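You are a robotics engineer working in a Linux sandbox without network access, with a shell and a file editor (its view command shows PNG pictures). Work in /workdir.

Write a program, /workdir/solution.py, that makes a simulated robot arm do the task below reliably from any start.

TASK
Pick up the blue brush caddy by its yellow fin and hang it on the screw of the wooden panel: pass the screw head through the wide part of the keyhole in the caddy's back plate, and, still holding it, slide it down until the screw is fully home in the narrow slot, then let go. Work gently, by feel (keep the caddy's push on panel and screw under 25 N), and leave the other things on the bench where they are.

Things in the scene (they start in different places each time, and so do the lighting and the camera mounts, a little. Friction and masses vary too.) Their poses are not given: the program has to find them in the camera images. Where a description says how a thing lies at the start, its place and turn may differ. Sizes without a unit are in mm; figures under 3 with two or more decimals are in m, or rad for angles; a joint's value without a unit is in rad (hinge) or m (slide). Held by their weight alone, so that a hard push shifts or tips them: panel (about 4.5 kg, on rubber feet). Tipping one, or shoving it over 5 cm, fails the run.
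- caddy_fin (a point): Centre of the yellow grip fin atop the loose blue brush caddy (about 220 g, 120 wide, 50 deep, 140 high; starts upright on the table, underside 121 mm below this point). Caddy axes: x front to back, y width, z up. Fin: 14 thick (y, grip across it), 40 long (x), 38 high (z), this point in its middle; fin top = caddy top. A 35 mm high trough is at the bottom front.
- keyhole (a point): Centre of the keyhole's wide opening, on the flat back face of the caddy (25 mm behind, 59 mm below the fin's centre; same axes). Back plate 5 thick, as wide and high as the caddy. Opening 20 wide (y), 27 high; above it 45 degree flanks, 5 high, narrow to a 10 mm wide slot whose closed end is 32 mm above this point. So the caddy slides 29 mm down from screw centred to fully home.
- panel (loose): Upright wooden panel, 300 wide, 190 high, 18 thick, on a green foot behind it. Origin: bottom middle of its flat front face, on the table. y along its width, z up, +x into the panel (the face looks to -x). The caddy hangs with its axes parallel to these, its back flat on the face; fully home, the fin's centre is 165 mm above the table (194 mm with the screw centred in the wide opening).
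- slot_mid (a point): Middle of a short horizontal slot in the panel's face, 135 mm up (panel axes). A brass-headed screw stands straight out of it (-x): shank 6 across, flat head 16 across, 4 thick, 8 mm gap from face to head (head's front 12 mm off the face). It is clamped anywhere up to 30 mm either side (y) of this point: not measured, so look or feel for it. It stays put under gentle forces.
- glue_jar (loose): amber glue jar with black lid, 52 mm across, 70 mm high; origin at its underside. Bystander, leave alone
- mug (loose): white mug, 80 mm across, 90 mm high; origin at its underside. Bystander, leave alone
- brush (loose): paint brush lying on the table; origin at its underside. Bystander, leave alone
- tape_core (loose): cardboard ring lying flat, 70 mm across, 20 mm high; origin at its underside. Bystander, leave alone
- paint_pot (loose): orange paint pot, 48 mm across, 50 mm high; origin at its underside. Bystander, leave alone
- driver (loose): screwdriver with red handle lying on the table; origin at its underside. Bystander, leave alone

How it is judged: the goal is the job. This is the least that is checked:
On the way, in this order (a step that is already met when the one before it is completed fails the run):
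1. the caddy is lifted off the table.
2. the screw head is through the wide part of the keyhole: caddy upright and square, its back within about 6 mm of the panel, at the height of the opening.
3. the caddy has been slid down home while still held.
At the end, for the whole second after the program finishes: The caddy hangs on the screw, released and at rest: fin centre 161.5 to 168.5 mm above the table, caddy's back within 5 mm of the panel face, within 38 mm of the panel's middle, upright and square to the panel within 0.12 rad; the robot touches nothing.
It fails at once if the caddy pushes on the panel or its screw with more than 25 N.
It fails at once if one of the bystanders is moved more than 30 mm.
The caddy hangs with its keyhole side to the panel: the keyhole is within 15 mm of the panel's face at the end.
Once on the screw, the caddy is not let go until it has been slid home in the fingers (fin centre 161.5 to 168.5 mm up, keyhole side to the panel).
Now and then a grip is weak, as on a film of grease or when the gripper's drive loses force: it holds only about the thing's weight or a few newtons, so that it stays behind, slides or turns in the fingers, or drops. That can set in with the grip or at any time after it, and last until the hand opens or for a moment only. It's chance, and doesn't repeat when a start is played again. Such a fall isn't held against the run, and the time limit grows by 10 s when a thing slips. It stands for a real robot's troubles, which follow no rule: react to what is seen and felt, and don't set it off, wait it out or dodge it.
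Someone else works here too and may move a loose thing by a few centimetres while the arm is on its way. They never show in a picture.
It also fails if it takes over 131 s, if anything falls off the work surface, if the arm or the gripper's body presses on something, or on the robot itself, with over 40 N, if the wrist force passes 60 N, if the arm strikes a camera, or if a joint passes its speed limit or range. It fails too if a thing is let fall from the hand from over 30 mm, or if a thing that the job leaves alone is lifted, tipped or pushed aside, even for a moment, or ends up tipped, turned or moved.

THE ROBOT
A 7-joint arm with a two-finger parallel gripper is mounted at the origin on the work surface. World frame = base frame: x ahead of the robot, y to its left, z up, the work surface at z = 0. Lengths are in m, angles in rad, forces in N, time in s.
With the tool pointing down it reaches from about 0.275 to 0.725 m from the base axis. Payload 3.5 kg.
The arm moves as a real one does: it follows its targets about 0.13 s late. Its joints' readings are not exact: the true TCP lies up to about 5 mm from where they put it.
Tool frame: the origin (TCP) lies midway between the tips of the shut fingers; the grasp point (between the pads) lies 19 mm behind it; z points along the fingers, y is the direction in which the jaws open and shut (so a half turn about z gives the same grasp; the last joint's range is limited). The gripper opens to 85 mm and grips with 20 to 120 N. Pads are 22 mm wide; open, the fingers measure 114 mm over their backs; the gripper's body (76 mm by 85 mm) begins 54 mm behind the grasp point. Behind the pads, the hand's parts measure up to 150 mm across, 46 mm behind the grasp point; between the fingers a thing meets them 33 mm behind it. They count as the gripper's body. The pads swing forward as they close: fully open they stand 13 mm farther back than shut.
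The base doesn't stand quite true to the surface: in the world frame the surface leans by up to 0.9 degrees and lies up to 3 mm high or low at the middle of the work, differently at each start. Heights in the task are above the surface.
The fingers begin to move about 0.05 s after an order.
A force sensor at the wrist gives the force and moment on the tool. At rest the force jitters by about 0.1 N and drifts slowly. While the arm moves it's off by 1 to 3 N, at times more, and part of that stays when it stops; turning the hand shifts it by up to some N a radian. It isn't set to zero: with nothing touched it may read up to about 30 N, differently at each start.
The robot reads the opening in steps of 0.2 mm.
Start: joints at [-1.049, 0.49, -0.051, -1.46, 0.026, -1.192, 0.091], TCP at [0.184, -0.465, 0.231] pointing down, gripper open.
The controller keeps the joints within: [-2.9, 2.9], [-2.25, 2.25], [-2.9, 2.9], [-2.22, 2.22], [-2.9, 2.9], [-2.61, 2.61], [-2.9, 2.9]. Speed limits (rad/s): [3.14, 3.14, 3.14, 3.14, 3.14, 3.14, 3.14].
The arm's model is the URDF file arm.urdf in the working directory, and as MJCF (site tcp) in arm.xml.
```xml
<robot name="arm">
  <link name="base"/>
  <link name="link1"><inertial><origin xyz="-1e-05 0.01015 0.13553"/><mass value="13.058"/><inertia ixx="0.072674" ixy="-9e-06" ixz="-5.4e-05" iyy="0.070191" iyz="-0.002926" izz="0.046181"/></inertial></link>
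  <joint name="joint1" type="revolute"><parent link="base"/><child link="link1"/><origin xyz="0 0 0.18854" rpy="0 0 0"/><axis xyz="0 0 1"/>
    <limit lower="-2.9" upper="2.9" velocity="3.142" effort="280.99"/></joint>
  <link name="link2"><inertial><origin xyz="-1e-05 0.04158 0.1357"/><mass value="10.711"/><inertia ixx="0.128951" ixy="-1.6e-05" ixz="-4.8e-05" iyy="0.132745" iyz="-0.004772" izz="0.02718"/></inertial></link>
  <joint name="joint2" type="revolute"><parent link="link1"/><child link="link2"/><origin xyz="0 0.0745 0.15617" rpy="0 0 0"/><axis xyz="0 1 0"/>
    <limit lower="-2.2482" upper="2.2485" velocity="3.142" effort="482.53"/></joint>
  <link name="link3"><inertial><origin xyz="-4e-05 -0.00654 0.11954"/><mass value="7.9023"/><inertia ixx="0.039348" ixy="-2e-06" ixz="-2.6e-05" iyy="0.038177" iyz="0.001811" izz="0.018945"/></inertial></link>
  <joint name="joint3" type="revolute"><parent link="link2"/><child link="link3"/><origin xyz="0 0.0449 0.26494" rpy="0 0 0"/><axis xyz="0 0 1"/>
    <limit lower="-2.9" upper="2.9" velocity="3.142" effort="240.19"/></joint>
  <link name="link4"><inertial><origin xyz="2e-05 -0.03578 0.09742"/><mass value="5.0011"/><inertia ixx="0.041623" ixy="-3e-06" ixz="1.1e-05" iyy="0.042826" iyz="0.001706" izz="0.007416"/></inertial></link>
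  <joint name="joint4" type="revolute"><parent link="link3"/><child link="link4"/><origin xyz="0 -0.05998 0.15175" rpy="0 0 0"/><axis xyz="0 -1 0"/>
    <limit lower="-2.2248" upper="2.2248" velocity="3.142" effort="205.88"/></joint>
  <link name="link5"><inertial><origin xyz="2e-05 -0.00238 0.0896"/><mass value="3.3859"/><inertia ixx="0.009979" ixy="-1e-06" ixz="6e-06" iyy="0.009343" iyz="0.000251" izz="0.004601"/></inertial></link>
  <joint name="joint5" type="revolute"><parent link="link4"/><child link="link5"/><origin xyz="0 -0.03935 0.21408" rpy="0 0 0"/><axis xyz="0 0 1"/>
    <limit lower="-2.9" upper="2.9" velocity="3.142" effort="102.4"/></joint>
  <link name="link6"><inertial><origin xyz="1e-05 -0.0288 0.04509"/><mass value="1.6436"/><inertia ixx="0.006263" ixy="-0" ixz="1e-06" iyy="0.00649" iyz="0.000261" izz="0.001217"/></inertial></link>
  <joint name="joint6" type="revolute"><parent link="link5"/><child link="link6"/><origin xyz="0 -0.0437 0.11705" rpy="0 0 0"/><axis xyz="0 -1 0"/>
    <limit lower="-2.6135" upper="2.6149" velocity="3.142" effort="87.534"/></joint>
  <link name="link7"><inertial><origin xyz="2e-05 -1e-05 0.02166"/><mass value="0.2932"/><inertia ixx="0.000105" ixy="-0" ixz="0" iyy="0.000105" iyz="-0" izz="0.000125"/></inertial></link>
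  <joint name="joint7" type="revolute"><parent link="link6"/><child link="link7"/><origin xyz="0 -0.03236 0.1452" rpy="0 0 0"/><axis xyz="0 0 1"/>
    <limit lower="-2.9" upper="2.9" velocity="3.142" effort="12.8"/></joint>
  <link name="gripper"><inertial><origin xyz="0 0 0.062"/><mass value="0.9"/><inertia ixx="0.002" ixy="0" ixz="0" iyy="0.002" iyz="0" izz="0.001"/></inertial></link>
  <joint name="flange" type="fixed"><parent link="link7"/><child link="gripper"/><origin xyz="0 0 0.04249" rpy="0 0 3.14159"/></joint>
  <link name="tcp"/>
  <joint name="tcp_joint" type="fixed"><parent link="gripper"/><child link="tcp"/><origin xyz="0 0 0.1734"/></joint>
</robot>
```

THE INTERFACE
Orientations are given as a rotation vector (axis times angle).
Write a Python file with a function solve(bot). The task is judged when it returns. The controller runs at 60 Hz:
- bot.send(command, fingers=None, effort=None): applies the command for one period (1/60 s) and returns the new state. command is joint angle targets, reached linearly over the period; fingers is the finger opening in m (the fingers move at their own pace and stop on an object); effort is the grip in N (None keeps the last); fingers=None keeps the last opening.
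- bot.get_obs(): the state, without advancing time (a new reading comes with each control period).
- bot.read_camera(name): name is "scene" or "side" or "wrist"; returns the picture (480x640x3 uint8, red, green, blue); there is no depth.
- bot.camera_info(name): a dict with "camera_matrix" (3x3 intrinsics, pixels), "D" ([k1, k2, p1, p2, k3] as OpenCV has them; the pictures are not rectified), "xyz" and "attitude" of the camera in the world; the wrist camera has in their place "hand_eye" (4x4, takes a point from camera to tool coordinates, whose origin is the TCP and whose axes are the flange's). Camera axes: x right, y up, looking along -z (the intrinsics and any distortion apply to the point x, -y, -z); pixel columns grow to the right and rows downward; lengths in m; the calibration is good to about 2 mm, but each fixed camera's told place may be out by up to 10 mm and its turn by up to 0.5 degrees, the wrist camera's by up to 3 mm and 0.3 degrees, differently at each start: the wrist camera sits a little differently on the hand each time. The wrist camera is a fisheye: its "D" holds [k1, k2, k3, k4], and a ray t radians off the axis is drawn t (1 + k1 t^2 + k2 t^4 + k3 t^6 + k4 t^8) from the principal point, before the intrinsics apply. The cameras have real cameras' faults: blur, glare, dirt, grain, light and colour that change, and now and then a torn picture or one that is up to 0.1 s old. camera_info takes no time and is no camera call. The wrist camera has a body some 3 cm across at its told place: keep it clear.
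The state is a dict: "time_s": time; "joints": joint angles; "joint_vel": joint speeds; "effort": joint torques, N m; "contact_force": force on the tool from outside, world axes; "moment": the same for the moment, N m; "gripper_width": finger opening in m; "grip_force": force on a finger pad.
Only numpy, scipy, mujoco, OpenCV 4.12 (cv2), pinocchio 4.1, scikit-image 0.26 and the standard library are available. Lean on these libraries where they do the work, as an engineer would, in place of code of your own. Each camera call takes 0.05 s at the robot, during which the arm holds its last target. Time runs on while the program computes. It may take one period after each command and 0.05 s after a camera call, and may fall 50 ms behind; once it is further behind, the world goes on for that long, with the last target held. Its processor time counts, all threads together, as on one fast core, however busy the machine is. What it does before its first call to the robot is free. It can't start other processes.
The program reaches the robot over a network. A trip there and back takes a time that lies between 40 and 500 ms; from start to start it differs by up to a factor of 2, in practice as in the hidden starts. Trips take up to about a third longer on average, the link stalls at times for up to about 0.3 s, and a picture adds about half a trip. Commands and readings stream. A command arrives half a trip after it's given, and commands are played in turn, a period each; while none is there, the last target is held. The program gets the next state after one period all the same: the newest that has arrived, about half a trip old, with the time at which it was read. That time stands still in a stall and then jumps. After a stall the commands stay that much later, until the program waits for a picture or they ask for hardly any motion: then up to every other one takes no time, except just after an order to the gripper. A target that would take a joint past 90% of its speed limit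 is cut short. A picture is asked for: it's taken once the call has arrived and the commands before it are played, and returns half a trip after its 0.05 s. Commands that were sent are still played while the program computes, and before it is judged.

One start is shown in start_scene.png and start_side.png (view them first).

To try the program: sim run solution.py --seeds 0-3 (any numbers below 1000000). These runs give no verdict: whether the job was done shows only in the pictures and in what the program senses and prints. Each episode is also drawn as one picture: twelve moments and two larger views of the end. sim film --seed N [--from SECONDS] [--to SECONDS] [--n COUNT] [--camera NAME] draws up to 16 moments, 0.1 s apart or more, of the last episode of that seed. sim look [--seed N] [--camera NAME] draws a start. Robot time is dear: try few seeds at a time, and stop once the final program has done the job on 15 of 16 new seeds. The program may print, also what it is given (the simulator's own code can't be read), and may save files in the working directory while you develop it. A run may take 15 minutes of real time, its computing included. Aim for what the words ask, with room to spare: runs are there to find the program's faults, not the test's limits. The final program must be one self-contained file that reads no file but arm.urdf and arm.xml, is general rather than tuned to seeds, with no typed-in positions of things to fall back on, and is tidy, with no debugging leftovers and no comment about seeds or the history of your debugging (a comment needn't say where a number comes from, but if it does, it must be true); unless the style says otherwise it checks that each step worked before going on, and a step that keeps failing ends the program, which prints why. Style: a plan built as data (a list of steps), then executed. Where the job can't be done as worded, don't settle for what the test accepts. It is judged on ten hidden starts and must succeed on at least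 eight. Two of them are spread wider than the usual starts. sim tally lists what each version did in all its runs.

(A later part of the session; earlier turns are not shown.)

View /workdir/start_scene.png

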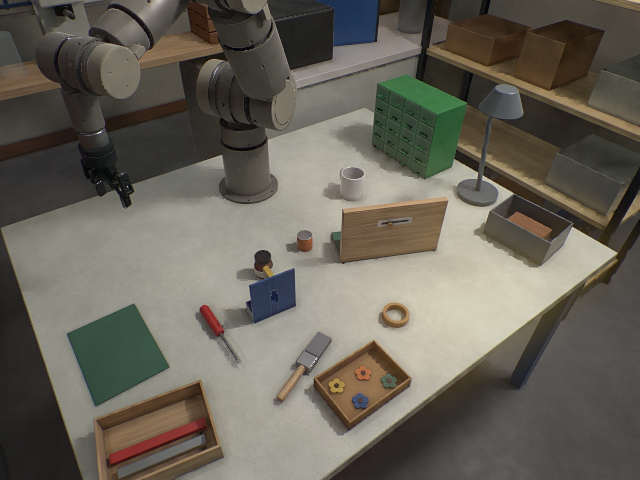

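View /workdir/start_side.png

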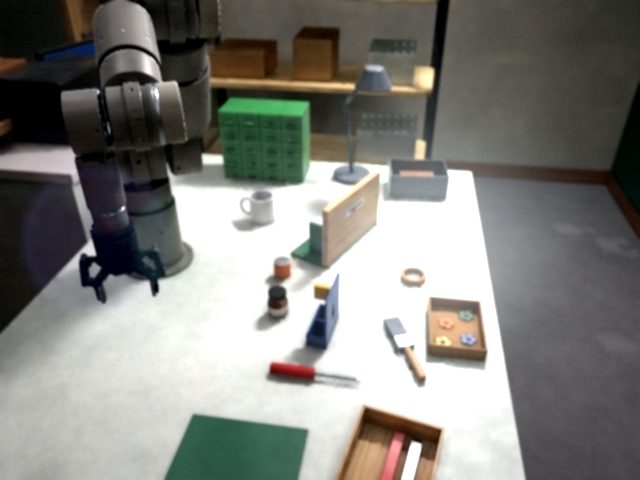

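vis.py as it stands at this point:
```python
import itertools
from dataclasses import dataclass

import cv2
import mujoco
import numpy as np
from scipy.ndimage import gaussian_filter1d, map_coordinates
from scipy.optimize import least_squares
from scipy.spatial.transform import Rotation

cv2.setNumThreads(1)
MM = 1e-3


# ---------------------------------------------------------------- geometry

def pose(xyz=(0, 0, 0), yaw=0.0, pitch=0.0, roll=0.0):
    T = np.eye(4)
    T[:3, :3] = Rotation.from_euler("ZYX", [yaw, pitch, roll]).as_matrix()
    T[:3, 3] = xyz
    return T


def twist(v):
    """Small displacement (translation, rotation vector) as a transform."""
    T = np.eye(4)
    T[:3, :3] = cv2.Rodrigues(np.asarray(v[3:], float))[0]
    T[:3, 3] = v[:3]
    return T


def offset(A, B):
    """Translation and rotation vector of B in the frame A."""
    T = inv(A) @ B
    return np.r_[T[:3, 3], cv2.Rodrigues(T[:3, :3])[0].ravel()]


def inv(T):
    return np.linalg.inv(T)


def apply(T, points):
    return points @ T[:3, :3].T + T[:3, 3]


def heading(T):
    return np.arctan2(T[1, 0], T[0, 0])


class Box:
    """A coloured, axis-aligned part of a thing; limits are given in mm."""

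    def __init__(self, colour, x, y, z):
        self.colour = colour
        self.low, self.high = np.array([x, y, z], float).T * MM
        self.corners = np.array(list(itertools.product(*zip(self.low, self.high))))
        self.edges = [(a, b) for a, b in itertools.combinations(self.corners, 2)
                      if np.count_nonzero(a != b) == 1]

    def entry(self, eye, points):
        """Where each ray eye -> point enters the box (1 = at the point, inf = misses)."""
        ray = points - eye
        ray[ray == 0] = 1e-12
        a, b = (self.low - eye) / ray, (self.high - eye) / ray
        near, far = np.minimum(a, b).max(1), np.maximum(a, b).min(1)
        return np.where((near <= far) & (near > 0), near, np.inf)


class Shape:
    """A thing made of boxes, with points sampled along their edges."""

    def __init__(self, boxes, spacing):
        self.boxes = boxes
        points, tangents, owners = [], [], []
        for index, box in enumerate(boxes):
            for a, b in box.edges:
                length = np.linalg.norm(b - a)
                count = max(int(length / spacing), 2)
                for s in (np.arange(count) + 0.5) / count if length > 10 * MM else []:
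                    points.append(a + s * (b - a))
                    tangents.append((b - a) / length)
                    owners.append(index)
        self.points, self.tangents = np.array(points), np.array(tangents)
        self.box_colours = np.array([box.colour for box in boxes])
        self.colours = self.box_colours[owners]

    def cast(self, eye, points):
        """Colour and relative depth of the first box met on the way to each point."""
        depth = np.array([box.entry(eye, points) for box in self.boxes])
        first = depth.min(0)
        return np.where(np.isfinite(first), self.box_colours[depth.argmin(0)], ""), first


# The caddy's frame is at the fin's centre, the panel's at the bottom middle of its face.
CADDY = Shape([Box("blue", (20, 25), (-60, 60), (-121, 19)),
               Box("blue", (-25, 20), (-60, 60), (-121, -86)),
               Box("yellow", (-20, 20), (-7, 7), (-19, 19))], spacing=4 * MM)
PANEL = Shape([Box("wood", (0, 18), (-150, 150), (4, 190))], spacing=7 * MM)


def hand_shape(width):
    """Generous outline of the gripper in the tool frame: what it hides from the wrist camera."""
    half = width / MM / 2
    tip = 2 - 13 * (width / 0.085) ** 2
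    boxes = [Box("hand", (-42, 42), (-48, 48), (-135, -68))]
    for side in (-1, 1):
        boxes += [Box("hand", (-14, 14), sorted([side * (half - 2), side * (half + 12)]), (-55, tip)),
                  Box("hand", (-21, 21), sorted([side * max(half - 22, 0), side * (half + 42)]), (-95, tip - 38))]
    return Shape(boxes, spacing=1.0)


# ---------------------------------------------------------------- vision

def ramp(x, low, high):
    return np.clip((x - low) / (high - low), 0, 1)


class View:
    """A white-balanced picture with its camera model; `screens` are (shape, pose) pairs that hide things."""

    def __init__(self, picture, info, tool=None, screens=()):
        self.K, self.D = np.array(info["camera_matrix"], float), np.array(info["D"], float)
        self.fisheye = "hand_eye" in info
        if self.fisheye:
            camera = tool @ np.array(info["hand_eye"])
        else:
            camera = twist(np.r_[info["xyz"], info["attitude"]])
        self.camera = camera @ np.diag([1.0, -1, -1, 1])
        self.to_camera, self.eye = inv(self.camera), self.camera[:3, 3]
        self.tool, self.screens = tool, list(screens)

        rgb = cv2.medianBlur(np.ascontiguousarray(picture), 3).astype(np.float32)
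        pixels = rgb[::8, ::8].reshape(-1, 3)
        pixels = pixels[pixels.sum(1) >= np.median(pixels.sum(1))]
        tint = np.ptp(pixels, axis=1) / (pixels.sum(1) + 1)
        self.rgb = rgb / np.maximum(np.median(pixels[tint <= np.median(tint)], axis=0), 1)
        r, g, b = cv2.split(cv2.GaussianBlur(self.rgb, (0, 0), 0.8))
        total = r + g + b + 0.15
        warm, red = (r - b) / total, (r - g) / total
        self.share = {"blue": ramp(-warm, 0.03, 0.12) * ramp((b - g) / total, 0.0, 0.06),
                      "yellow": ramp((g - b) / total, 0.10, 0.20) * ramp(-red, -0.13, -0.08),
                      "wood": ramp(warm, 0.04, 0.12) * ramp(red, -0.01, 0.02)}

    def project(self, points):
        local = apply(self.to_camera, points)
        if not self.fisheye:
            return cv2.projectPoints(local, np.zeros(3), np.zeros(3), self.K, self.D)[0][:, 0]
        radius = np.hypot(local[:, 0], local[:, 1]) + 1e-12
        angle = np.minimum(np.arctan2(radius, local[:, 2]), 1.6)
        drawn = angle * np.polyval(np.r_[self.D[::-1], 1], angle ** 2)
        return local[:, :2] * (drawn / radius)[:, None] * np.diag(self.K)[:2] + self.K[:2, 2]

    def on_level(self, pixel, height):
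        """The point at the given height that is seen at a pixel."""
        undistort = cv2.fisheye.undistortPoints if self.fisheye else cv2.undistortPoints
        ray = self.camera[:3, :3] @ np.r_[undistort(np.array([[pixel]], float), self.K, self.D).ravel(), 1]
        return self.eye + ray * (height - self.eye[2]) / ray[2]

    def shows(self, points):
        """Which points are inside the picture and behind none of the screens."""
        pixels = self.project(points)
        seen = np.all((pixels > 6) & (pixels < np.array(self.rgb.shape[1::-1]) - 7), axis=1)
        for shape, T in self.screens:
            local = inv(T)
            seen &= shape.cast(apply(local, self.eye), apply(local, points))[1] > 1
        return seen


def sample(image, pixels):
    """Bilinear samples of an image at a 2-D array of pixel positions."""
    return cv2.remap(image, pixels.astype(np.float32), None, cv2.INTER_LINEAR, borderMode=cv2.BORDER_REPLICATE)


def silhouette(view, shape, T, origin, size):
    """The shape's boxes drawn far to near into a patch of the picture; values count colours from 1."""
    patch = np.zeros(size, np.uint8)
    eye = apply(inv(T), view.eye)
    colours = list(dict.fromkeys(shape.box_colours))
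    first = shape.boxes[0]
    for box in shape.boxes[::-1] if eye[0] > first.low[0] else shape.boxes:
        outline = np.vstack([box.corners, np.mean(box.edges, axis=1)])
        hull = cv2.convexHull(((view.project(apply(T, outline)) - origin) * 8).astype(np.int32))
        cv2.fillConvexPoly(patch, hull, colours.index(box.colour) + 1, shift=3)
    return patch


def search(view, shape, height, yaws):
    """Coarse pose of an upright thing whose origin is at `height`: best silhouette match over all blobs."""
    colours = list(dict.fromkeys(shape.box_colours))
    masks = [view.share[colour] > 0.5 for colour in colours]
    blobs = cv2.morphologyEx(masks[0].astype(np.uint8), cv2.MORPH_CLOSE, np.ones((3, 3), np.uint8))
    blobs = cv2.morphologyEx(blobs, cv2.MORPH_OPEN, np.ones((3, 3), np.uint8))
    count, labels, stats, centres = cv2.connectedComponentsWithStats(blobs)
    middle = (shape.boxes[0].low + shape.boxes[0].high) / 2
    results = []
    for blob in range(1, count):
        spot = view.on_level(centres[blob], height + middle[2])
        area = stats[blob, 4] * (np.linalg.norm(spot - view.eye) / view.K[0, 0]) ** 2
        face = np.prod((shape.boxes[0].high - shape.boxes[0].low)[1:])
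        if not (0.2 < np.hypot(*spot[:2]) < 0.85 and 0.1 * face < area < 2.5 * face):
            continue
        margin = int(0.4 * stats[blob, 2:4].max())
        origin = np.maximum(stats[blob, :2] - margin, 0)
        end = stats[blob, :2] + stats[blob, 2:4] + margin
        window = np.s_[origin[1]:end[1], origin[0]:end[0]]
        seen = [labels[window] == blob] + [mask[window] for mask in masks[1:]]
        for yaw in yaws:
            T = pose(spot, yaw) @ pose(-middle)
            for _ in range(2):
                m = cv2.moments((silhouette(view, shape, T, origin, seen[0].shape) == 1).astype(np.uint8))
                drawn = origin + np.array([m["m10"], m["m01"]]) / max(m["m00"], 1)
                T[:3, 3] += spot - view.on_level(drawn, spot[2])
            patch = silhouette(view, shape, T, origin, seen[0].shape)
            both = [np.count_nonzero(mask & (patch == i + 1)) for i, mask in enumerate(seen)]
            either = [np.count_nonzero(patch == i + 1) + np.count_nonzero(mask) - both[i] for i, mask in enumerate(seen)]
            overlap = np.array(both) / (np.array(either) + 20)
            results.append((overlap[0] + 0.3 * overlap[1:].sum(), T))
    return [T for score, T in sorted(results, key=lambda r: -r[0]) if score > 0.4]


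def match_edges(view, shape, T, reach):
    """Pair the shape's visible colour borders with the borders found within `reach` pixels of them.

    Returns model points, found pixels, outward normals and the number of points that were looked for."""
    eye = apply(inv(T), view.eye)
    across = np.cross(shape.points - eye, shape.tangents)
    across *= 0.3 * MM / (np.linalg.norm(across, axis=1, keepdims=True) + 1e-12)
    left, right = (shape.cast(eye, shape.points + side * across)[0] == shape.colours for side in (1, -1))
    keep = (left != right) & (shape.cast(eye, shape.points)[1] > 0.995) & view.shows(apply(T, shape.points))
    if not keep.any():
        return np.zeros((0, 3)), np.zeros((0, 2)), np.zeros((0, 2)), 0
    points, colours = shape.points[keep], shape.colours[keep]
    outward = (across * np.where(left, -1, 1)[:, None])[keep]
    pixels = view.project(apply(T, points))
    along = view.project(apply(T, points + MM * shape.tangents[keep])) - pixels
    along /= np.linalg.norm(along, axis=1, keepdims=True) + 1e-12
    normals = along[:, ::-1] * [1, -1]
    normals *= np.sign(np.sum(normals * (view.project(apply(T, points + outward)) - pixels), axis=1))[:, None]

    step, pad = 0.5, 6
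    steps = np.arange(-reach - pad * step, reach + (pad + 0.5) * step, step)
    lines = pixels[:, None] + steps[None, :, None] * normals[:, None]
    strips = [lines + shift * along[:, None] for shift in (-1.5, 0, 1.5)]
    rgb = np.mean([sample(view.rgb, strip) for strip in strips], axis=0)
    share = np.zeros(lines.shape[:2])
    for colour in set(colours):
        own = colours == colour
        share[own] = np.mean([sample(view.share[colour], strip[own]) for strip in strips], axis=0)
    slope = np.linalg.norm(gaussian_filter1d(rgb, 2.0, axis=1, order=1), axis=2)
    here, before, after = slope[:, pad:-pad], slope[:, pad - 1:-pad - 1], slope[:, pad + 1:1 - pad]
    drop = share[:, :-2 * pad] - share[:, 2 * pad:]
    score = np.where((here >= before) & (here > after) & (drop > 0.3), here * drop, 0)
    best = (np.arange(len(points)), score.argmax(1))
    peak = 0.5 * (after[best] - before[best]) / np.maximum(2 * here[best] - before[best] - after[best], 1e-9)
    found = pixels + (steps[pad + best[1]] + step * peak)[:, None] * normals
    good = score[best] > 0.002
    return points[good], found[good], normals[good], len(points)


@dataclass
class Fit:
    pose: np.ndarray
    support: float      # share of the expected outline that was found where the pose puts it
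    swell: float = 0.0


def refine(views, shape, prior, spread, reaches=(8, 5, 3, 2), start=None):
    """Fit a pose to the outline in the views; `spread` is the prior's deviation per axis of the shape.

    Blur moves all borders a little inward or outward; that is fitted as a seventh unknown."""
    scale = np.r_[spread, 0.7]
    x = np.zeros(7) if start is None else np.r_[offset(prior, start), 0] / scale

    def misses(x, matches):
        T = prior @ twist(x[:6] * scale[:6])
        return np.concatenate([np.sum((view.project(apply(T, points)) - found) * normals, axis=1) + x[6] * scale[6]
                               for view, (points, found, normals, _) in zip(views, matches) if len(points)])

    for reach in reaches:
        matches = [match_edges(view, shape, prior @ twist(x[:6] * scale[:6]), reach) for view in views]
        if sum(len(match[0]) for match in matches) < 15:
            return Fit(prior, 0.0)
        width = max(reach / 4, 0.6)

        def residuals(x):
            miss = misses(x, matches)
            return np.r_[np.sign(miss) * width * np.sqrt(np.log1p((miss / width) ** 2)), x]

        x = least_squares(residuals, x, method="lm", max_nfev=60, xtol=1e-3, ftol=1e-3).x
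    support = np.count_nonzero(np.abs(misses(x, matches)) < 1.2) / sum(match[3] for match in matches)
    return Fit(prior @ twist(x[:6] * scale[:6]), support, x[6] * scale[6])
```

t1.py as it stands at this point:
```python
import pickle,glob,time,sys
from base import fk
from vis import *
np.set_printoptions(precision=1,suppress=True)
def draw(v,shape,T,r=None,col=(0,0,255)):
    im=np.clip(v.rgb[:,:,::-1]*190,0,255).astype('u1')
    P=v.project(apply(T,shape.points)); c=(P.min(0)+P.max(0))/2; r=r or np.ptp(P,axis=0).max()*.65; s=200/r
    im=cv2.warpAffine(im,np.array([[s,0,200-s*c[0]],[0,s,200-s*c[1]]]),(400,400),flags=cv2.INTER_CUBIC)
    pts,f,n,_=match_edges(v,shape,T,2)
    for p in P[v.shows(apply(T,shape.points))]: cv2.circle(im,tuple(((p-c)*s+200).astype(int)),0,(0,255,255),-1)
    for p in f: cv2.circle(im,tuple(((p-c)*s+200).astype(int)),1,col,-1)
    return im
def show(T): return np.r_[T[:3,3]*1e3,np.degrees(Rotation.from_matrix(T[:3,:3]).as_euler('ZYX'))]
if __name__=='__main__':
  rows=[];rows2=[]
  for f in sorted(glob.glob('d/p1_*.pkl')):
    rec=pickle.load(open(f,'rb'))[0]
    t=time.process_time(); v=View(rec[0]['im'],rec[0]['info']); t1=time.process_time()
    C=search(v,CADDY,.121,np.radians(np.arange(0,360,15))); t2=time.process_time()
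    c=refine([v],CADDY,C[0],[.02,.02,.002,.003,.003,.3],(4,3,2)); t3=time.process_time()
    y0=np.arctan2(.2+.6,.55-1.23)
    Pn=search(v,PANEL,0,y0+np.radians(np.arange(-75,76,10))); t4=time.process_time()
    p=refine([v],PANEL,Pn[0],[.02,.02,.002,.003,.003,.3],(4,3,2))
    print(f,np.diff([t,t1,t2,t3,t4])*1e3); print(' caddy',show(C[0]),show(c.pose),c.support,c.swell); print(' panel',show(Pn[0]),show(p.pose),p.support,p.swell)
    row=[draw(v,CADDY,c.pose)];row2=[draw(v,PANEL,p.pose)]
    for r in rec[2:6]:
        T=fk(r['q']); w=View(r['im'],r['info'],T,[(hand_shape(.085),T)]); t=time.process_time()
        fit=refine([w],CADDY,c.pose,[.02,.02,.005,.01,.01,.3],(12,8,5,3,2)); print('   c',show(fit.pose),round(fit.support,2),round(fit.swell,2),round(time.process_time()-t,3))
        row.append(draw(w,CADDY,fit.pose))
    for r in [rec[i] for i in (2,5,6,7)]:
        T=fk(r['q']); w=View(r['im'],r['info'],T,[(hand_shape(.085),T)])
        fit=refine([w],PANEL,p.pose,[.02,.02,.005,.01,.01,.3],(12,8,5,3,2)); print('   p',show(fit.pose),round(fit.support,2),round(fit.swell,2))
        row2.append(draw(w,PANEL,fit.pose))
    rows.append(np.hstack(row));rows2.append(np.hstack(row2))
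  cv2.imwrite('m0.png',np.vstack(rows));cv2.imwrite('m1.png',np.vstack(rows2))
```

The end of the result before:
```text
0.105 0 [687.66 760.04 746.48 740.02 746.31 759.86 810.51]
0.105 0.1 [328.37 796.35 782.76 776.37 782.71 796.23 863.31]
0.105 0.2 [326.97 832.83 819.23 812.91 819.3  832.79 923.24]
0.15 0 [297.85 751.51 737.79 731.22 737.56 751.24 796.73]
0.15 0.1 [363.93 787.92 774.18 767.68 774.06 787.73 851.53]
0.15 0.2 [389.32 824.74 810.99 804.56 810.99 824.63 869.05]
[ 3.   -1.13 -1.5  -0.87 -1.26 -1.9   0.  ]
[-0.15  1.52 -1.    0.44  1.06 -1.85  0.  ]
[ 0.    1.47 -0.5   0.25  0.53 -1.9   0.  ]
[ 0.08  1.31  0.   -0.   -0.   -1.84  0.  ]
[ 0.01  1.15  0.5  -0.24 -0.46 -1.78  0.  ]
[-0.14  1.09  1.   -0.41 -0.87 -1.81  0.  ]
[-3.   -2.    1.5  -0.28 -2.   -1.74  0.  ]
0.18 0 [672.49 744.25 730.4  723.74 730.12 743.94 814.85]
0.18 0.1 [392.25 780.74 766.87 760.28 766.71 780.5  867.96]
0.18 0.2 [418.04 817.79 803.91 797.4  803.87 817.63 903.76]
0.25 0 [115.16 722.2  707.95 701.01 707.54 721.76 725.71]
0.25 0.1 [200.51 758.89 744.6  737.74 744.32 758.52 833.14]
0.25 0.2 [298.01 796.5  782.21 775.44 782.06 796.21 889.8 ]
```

```bash
cd /workdir; python - <<'E'
s=open('vis.py').read()
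a=s.index('class View:'); 
s=s[:a]+'''class View:
    """A white-balanced picture with its camera model and a map of what is known to be hidden."""

    def __init__(self, picture, info, tool=None):
        self.K, self.D = np.array(info["camera_matrix"], float), np.array(info["D"], float)
        self.fisheye = "hand_eye" in info
        if self.fisheye:
            camera = tool @ np.array(info["hand_eye"])
        else:
            camera = twist(np.r_[info["xyz"], info["attitude"]])
        self.camera = camera @ np.diag([1.0, -1, -1, 1])
        self.to_camera, self.eye, self.tool = inv(self.camera), self.camera[:3, 3], tool
        self.clear = np.zeros(picture.shape[:2], np.uint8)
        self.clear[5:-5, 5:-5] = 1

        rgb = cv2.GaussianBlur(cv2.medianBlur(np.ascontiguousarray(picture), 3).astype(np.float32), (0, 0), 0.6)
        pixels = rgb[::8, ::8].reshape(-1, 3)
        pixels = pixels[pixels.sum(1) >= np.median(pixels.sum(1))]
        tint = np.ptp(pixels, axis=1) / (pixels.sum(1) + 1)
        self.rgb = rgb / np.maximum(np.median(pixels[tint <= np.median(tint)], axis=0), 1)
        r, g, b = cv2.split(self.rgb)
        total = r + g + b + 0.15
        red, self.gold = (r - g) / total, (g - b) / total
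        self.share = {"blue": ramp(-self.gold, 0.01, 0.06),
                      "yellow": ramp(self.gold, 0.07, 0.16) * ramp(-red, -0.13, -0.07) * ramp(red, -0.08, -0.03),
                      "wood": ramp(red + self.gold, 0.03, 0.10) * ramp(red, -0.02, 0.01)}

    def project(self, points):
        x, y, z = apply(self.to_camera, points).T
        if self.fisheye:
            radius = np.hypot(x, y) + 1e-12
            angle = np.minimum(np.arctan2(radius, z), 1.6)
            gain = angle * np.polyval(np.r_[self.D[::-1], 1], angle ** 2) / radius
            u, v = x * gain, y * gain
        else:
            k1, k2, p1, p2, k3 = self.D
            x, y = x / z, y / z
            r2 = x * x + y * y
            gain = np.polyval([k3, k2, k1, 1], r2)
            u = x * gain + 2 * p1 * x * y + p2 * (r2 + 2 * x * x)
            v = y * gain + 2 * p2 * x * y + p1 * (r2 + 2 * y * y)
        return np.c_[u * self.K[0, 0] + self.K[0, 2], v * self.K[1, 1] + self.K[1, 2]]

    def on_level(self, pixel, height):
        """The point at the given height that is seen at a pixel."""
        undistort = cv2.fisheye.undistortPoints if self.fisheye else cv2.undistortPoints
        ray = self.camera[:3, :3] @ np.r_[undistort(np.array([[pixel]], float), self.K, self.D).ravel(), 1]
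        return self.eye + ray * (height - self.eye[2]) / ray[2]

    def hide(self, shape, T, margin=7):
        """Mark what lies behind a shape as hidden."""
        for box in shape.boxes:
            outline = np.vstack([box.corners, np.mean(box.edges, axis=1)])
            hull = cv2.convexHull(self.project(apply(T, outline)).astype(np.int32))
            cv2.fillConvexPoly(self.clear, hull, 0)
            cv2.polylines(self.clear, [hull], True, 0, margin)


def sample(image, pixels):
    """Bilinear samples of an image at a 2-D array of pixel positions; zero outside it."""
    return cv2.remap(image, pixels.astype(np.float32), None, cv2.INTER_LINEAR)


def borders(view, shape, T):
    """The shape's edge points at which the view shows a change of colour, with their outward directions."""
    eye = apply(inv(T), view.eye)
    across = np.cross(shape.points - eye, shape.tangents)
    across /= np.linalg.norm(across, axis=1, keepdims=True) + 1e-12
    left, right = (shape.cast(eye, shape.points + side * across)[0] == shape.colours for side in (0.3 * MM, -0.3 * MM))
    keep = (left != right) & (shape.cast(eye, shape.points)[1] > 0.995)
    return keep, (across * np.where(left, -1, 1)[:, None])[keep]


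def contrast(view, shape, T, shifts, depth):
    """How well the colours just inside and outside the outline fit, for each shift of the pose."""
    keep, outward = borders(view, shape, T)
    stride = max(np.count_nonzero(keep) // 60, 1)
    points, colours, outward = shape.points[keep][::stride], shape.colours[keep][::stride], outward[::stride]
    inside, outside = (view.project((apply(T, points + side * depth * outward) + shifts[:, None]).reshape(-1, 3))
                       .reshape(len(shifts), -1, 2) for side in (-1, 1))
    seen = sample(view.clear, inside) * sample(view.clear, outside)
    score = np.zeros(len(shifts))
    for colour in set(colours):
        own = colours == colour
        step = sample(view.share[colour], inside[:, own]) - sample(view.share[colour], outside[:, own])
        score += (step * seen[:, own]).sum(1) * (1 if colour == shape.boxes[0].colour else 2)
    return score / (seen.sum(1) + 0.3 * len(points) + 1)


def search(view, shape, guesses, span, step):
    """Try each guess on a horizontal grid around it; returns (score, pose) pairs, best first."""
    ticks = np.arange(-span, span + step / 2, step)
    shifts = np.array([(x, y, 0) for x in ticks for y in ticks])
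    results = []
    for T in guesses:
        score = contrast(view, shape, T, shifts, 0.7 * step)
        results.append((score.max(), pose(shifts[score.argmax()]) @ T))
    return sorted(results, key=lambda result: -result[0])


def spots(view, colour, height, smallest, largest):
    """Places within the arm's reach, at the given height, of the patches of a colour with a plausible area."""
    mask = cv2.morphologyEx((view.share[colour] * view.clear > 0.5).astype(np.uint8), cv2.MORPH_OPEN, np.ones((2, 2)))
    _, _, stats, centres = cv2.connectedComponentsWithStats(mask)
    found = []
    for size, centre in sorted(zip(stats[1:, 4], centres[1:]), key=lambda blob: -blob[0])[:30]:
        spot = view.on_level(centre, height)
        area = size * (np.linalg.norm(spot - view.eye) / view.K[0, 0]) ** 2
        if 0.25 < np.hypot(*spot[:2]) < 0.85 and smallest < area < largest:
            found.append(spot)
    return found[:4]


def match_edges(view, shape, T, reach):
    """Pair the shape's visible colour borders with the borders found within `reach` pixels of them.

    Returns model points, found pixels, outward normals and the number of points that were looked for."""
    keep, outward = borders(view, shape, T)
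    seen = sample(view.clear, view.project(apply(T, shape.points))[None])[0] > 0
    keep, outward = keep & seen, outward[seen[keep]]
    if not keep.any():
        return np.zeros((0, 3)), np.zeros((0, 2)), np.zeros((0, 2)), 0
    points, colours = shape.points[keep], shape.colours[keep]
    pixels = view.project(apply(T, points))
    along = view.project(apply(T, points + MM * shape.tangents[keep])) - pixels
    along /= np.linalg.norm(along, axis=1, keepdims=True) + 1e-12
    normals = along[:, ::-1] * [1, -1]
    normals *= np.sign(np.sum(normals * (view.project(apply(T, points + MM * outward)) - pixels), axis=1))[:, None]

    step, pad = 0.5, 6
    steps = np.arange(-reach - pad * step, reach + (pad + 0.5) * step, step)
    lines = pixels[:, None] + steps[None, :, None] * normals[:, None]
    strips = [lines + shift * along[:, None] for shift in (-1.5, 0, 1.5)]
    rgb = np.mean([sample(view.rgb, strip) for strip in strips], axis=0)
    share = np.zeros(lines.shape[:2])
    for colour in set(colours):
        own = colours == colour
        share[own] = np.mean([sample(view.share[colour], strip[own]) for strip in strips], axis=0)
    slope = np.linalg.norm(gaussian_filter1d(rgb, 1.5, axis=1, order=1), axis=2)
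    here, before, after = slope[:, pad:-pad], slope[:, pad - 1:-pad - 1], slope[:, pad + 1:1 - pad]
    drop = share[:, :-2 * pad] - share[:, 2 * pad:]
    score = np.where((here >= before) & (here > after) & (drop > 0.15), here * drop, 0)
    best = (np.arange(len(points)), score.argmax(1))
    peak = 0.5 * (after[best] - before[best]) / np.maximum(2 * here[best] - before[best] - after[best], 1e-9)
    found = pixels + (steps[pad + best[1]] + step * peak)[:, None] * normals
    good = score[best] > 0.002
    return points[good], found[good], normals[good], len(points)


'''+s[s.index('@dataclass\nclass Fit'):]+'''

UPRIGHT = [0.02, 0.02, 0.005, 0.012, 0.012, 0.3]    # deviations for a thing that stands on the table


def best_fit(view, shape, ranked, spread=UPRIGHT):
    reaches = (10, 6, 3, 2) if view.fisheye else (4, 3, 2)
    fits = [refine([view], shape, T, spread, reaches) for _, T in ranked]
    return max(fits, key=lambda fit: fit.support, default=Fit(np.eye(4), 0.0))


def find_caddy(view):
    """The upright caddy anywhere in the view."""
    yaws = np.radians(np.arange(0, 360, 15))
    ranked = []
    for spot in spots(view, "yellow", FIN_HEIGHT, 100 * MM ** 2, 4000 * MM ** 2):
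        ranked += search(view, CADDY, [pose(spot, yaw) for yaw in yaws], 20 * MM, 5 * MM)
    return best_fit(view, CADDY, sorted(ranked, key=lambda result: -result[0])[:4])


def find_panel(view):
    """The panel anywhere in a fixed camera's view, its face turned to that camera."""
    ranked = []
    for spot in spots(view, "wood", 0.095, 0.012, 0.12):
        away = np.arctan2(*(spot - view.eye)[1::-1])
        guesses = [pose(spot * [1, 1, 0], away + turn) for turn in np.radians(np.arange(-80, 81, 8))]
        ranked += search(view, PANEL, guesses, 40 * MM, 10 * MM)[:2]
    return best_fit(view, PANEL, sorted(ranked, key=lambda result: -result[0])[:3])


def track_panel(view, last):
    """The panel near where it was last seen; it may have been moved by a few centimetres."""
    fit = best_fit(view, PANEL, [(0, last)])
    if fit.support < 0.8:
        guesses = [last @ pose(yaw=turn) for turn in np.radians(np.arange(-20, 21, 4))]
        other = best_fit(view, PANEL, search(view, PANEL, guesses, 64 * MM, 8 * MM)[:3])
        fit = other if other.support > fit.support + 0.05 else fit
    return fit
'''
s=s.replace("MM = 1e-3\n","MM = 1e-3\nFIN_HEIGHT = 121 * MM\n")
open('vis.py','w').write(s)
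t=open('t1.py').read()
t=t[:t.index("if __name__")].replace("P[v.shows(apply(T,shape.points))]","P").replace("    P=v.project","    im[v.clear==0,1]+=30\n    P=v.project")+'''if __name__=='__main__':
  rows=[];rows2=[]
  for f in sorted(glob.glob('d/p1_*.pkl')):
    rec=pickle.load(open(f,'rb'))[0]
    t=time.process_time(); v=View(rec[0]['im'],rec[0]['info']); t1=time.process_time()
    c=find_caddy(v); t2=time.process_time(); p=find_panel(v); t3=time.process_time()
    print(f,np.diff([t,t1,t2,t3])*1e3); print(' caddy',show(c.pose),c.support,c.swell); print(' panel',show(p.pose),p.support,p.swell)
    v2=View(rec[1]['im'],rec[1]['info'])
    for fit in find_caddy(v2),find_panel(v2): print('  side',show(fit.pose),fit.support)
    row=[draw(v,CADDY,c.pose)];row2=[draw(v,PANEL,p.pose)]
    for r in rec[2:6]:
        T=fk(r['q']); w=View(r['im'],r['info'],T); w.hide(hand_shape(.085),T); t=time.process_time()
        fit=find_caddy(w); print('   c',show(fit.pose),round(fit.support,2),round(fit.swell,2),round(time.process_time()-t,3))
        row.append(draw(w,CADDY,fit.pose))
    for r in [rec[i] for i in (2,5,6,7)]:
        T=fk(r['q']); w=View(r['im'],r['info'],T); w.hide(hand_shape(.085),T); t=time.process_time()
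        fit=track_panel(w,p.pose); print('   p',show(fit.pose),round(fit.support,2),round(fit.swell,2),round(time.process_time()-t,3))
        row2.append(draw(w,PANEL,fit.pose))
    rows.append(np.hstack(row));rows2.append(np.hstack(row2))
  cv2.imwrite('m0.png',np.vstack(rows));cv2.imwrite('m1.png',np.vstack(rows2))
'''
open('t1.py','w').write(t)
E
OMP_NUM_THREADS=1 python t1.py
```

```text
d/p1_1799214155047.pkl [ 10.6 146.5  72.8]
 caddy [ 591.9 -209.8  119.4 -139.7    0.3   -0. ] 0.9444444444444444 -0.17315507256827145
 panel [526.7 189.7  -1.7 142.4   0.5   0.1] 0.971830985915493 0.07364189535541601
  side [ 587.7 -202.6  117.4 -140.5    0.4    0.2] 0.8502994011976048
  side [523.8 187.   -1.6 141.3  -0.4  -0.9] 0.9214285714285714
   c [ 592.6 -210.6  116.2 -141.    -0.1   -0.5] 0.94 0.09 0.14
   c [ 591.7 -210.5  114.3 -140.7    0.9   -0.4] 0.95 0.49 0.139
   c [ 754.6 -184.4  121.6  -60.9    0.     0.1] 0.15 0.04 0.071
   c [0. 0. 0. 0. 0. 0.] 0.0 0.0 0.001
   p [534.2 185.4   0.5 141.5   0.2   0.4] 0.98 0.28 0.014
   p [533.1 191.6  -4.2 141.3   1.3   0.3] 0.89 0.43 0.021
   p [529.  199.    4.3 141.7  -0.5  -0.3] 0.97 -0.53 0.015
   p [525.5 191.9   3.  141.   -1.4   0. ] 0.97 -0.88 0.015
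d/p1_1799214156266.pkl [12.9 92.2 43.4]
 caddy [ 639.5 -120.3  119.    61.3    0.2    0.1] 0.7111111111111111 -0.3418644510598312
 panel [660.1 243.2  -1.4 165.5  -0.1   0.6] 0.8785714285714286 0.022590934314711795
  side [ 636.8 -132.7  121.4   60.3    0.4    0.3] 0.5858585858585859
  side [657.6 212.8  -1.2 165.4   0.6   0.8] 0.6642857142857143
   c [ 633.6 -119.1  118.2   60.5    0.4    0.5] 0.79 0.05 0.19
   c [ 632.2 -119.2  122.4   60.4    0.3   -0.1] 0.86 -0.11 0.209
   c [ 631.2 -123.9  119.1   60.6    0.1    0.7] 0.76 0.14 0.148
   c [602.2 253.4 122.5 -14.2   0.1  -0. ] 0.13 0.55 0.104
   p [652.2 248.6   1.1 163.9  -0.8   0.2] 0.81 -0.06 0.017
   p [653.6 237.5   1.3 163.7  -0.5   0.9] 0.72 -0.13 0.089
   p [655.6 251.7   0.4 164.6   0.1   0.3] 0.78 0.43 0.098
   p [651.2 240.2   0.1 163.9  -1.    0.6] 0.62 0.52 0.094
d/p1_1799214156390.pkl [14.1 93.8 41.7]
 caddy [521.9 -65.9 121.    4.    0.1  -0.2] 1.0 -0.2781874088604741
 panel [465.3 149.5  -2.2 145.    0.5   0.2] 0.9464285714285714 0.18462288394300225
  side [528.2 -58.3 121.5   2.1  -0.7  -0.4] 0.6377551020408163
  side [474.5 151.7   0.5 146.3  -0.1   0. ] 0.7214285714285714
   c [521.  -70.3 121.7   3.3  -0.   -0. ] 0.63 -0.17 0.153
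   c [ 746.2 -218.7  118.    58.8    0.1   -0. ] 0.29 -0.58 0.112
   c [523.  -71.8 126.9   3.2   0.3   0.2] 0.65 -0.26 0.145
   c [524.7 -71.1 118.4   3.3   0.   -0.2] 0.86 0.94 0.113
   p [465.3 149.5  -2.2 145.    0.5   0.2] 0.0 0.0 0.034
   p [467.8 146.3   5.  143.9  -0.9   0. ] 0.95 -0.38 0.015
   p [466.8 151.6   6.8 145.1  -0.7   0.7] 0.98 -0.3 0.015
   p [464.  144.7   6.9 144.1  -1.6   0.5] 0.96 -0.63 0.016
d/p1_1799214156425.pkl [ 11.8 118.5  39.9]
 caddy [ 668.3 -183.9  120.  -110.1    0.5    0.1] 0.8493975903614458 -0.34671414806292233
 panel [552.3 149.3  -3.1 135.4   0.6  -0.6] 1.0 0.0822999258493248
  side [0. 0. 0. 0. 0. 0.] 0.0
  side [562.9 132.5  -1.8 135.6  -0.7  -0.1] 0.8928571428571429
   c [ 666.1 -196.8  118.3 -110.7   -0.4    0.2] 0.93 0.05 0.146
   c [ 665.8 -195.4  120.9 -110.9    0.1   -0.2] 0.9 -0.08 0.159
   c [ 747.6 -177.8  119.4  -58.5    0.     0.2] 0.13 -0.75 0.056
   c [0. 0. 0. 0. 0. 0.] 0.0 0.0 0.001
   p [556.8 145.9  -4.8 134.3  -0.1  -0.3] 0.96 -0.55 0.015
   p [559.6 138.7   2.  134.   -1.1  -1.2] 0.86 -0.11 0.019
   p [558.1 144.6   1.4 135.   -0.7  -0.5] 0.84 0.54 0.019
   p [551.2 134.5  -5.2 134.4  -0.9   0.1] 0.76 -0.32 0.09
```

View /workdir/m0.png

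View /workdir/m1.png

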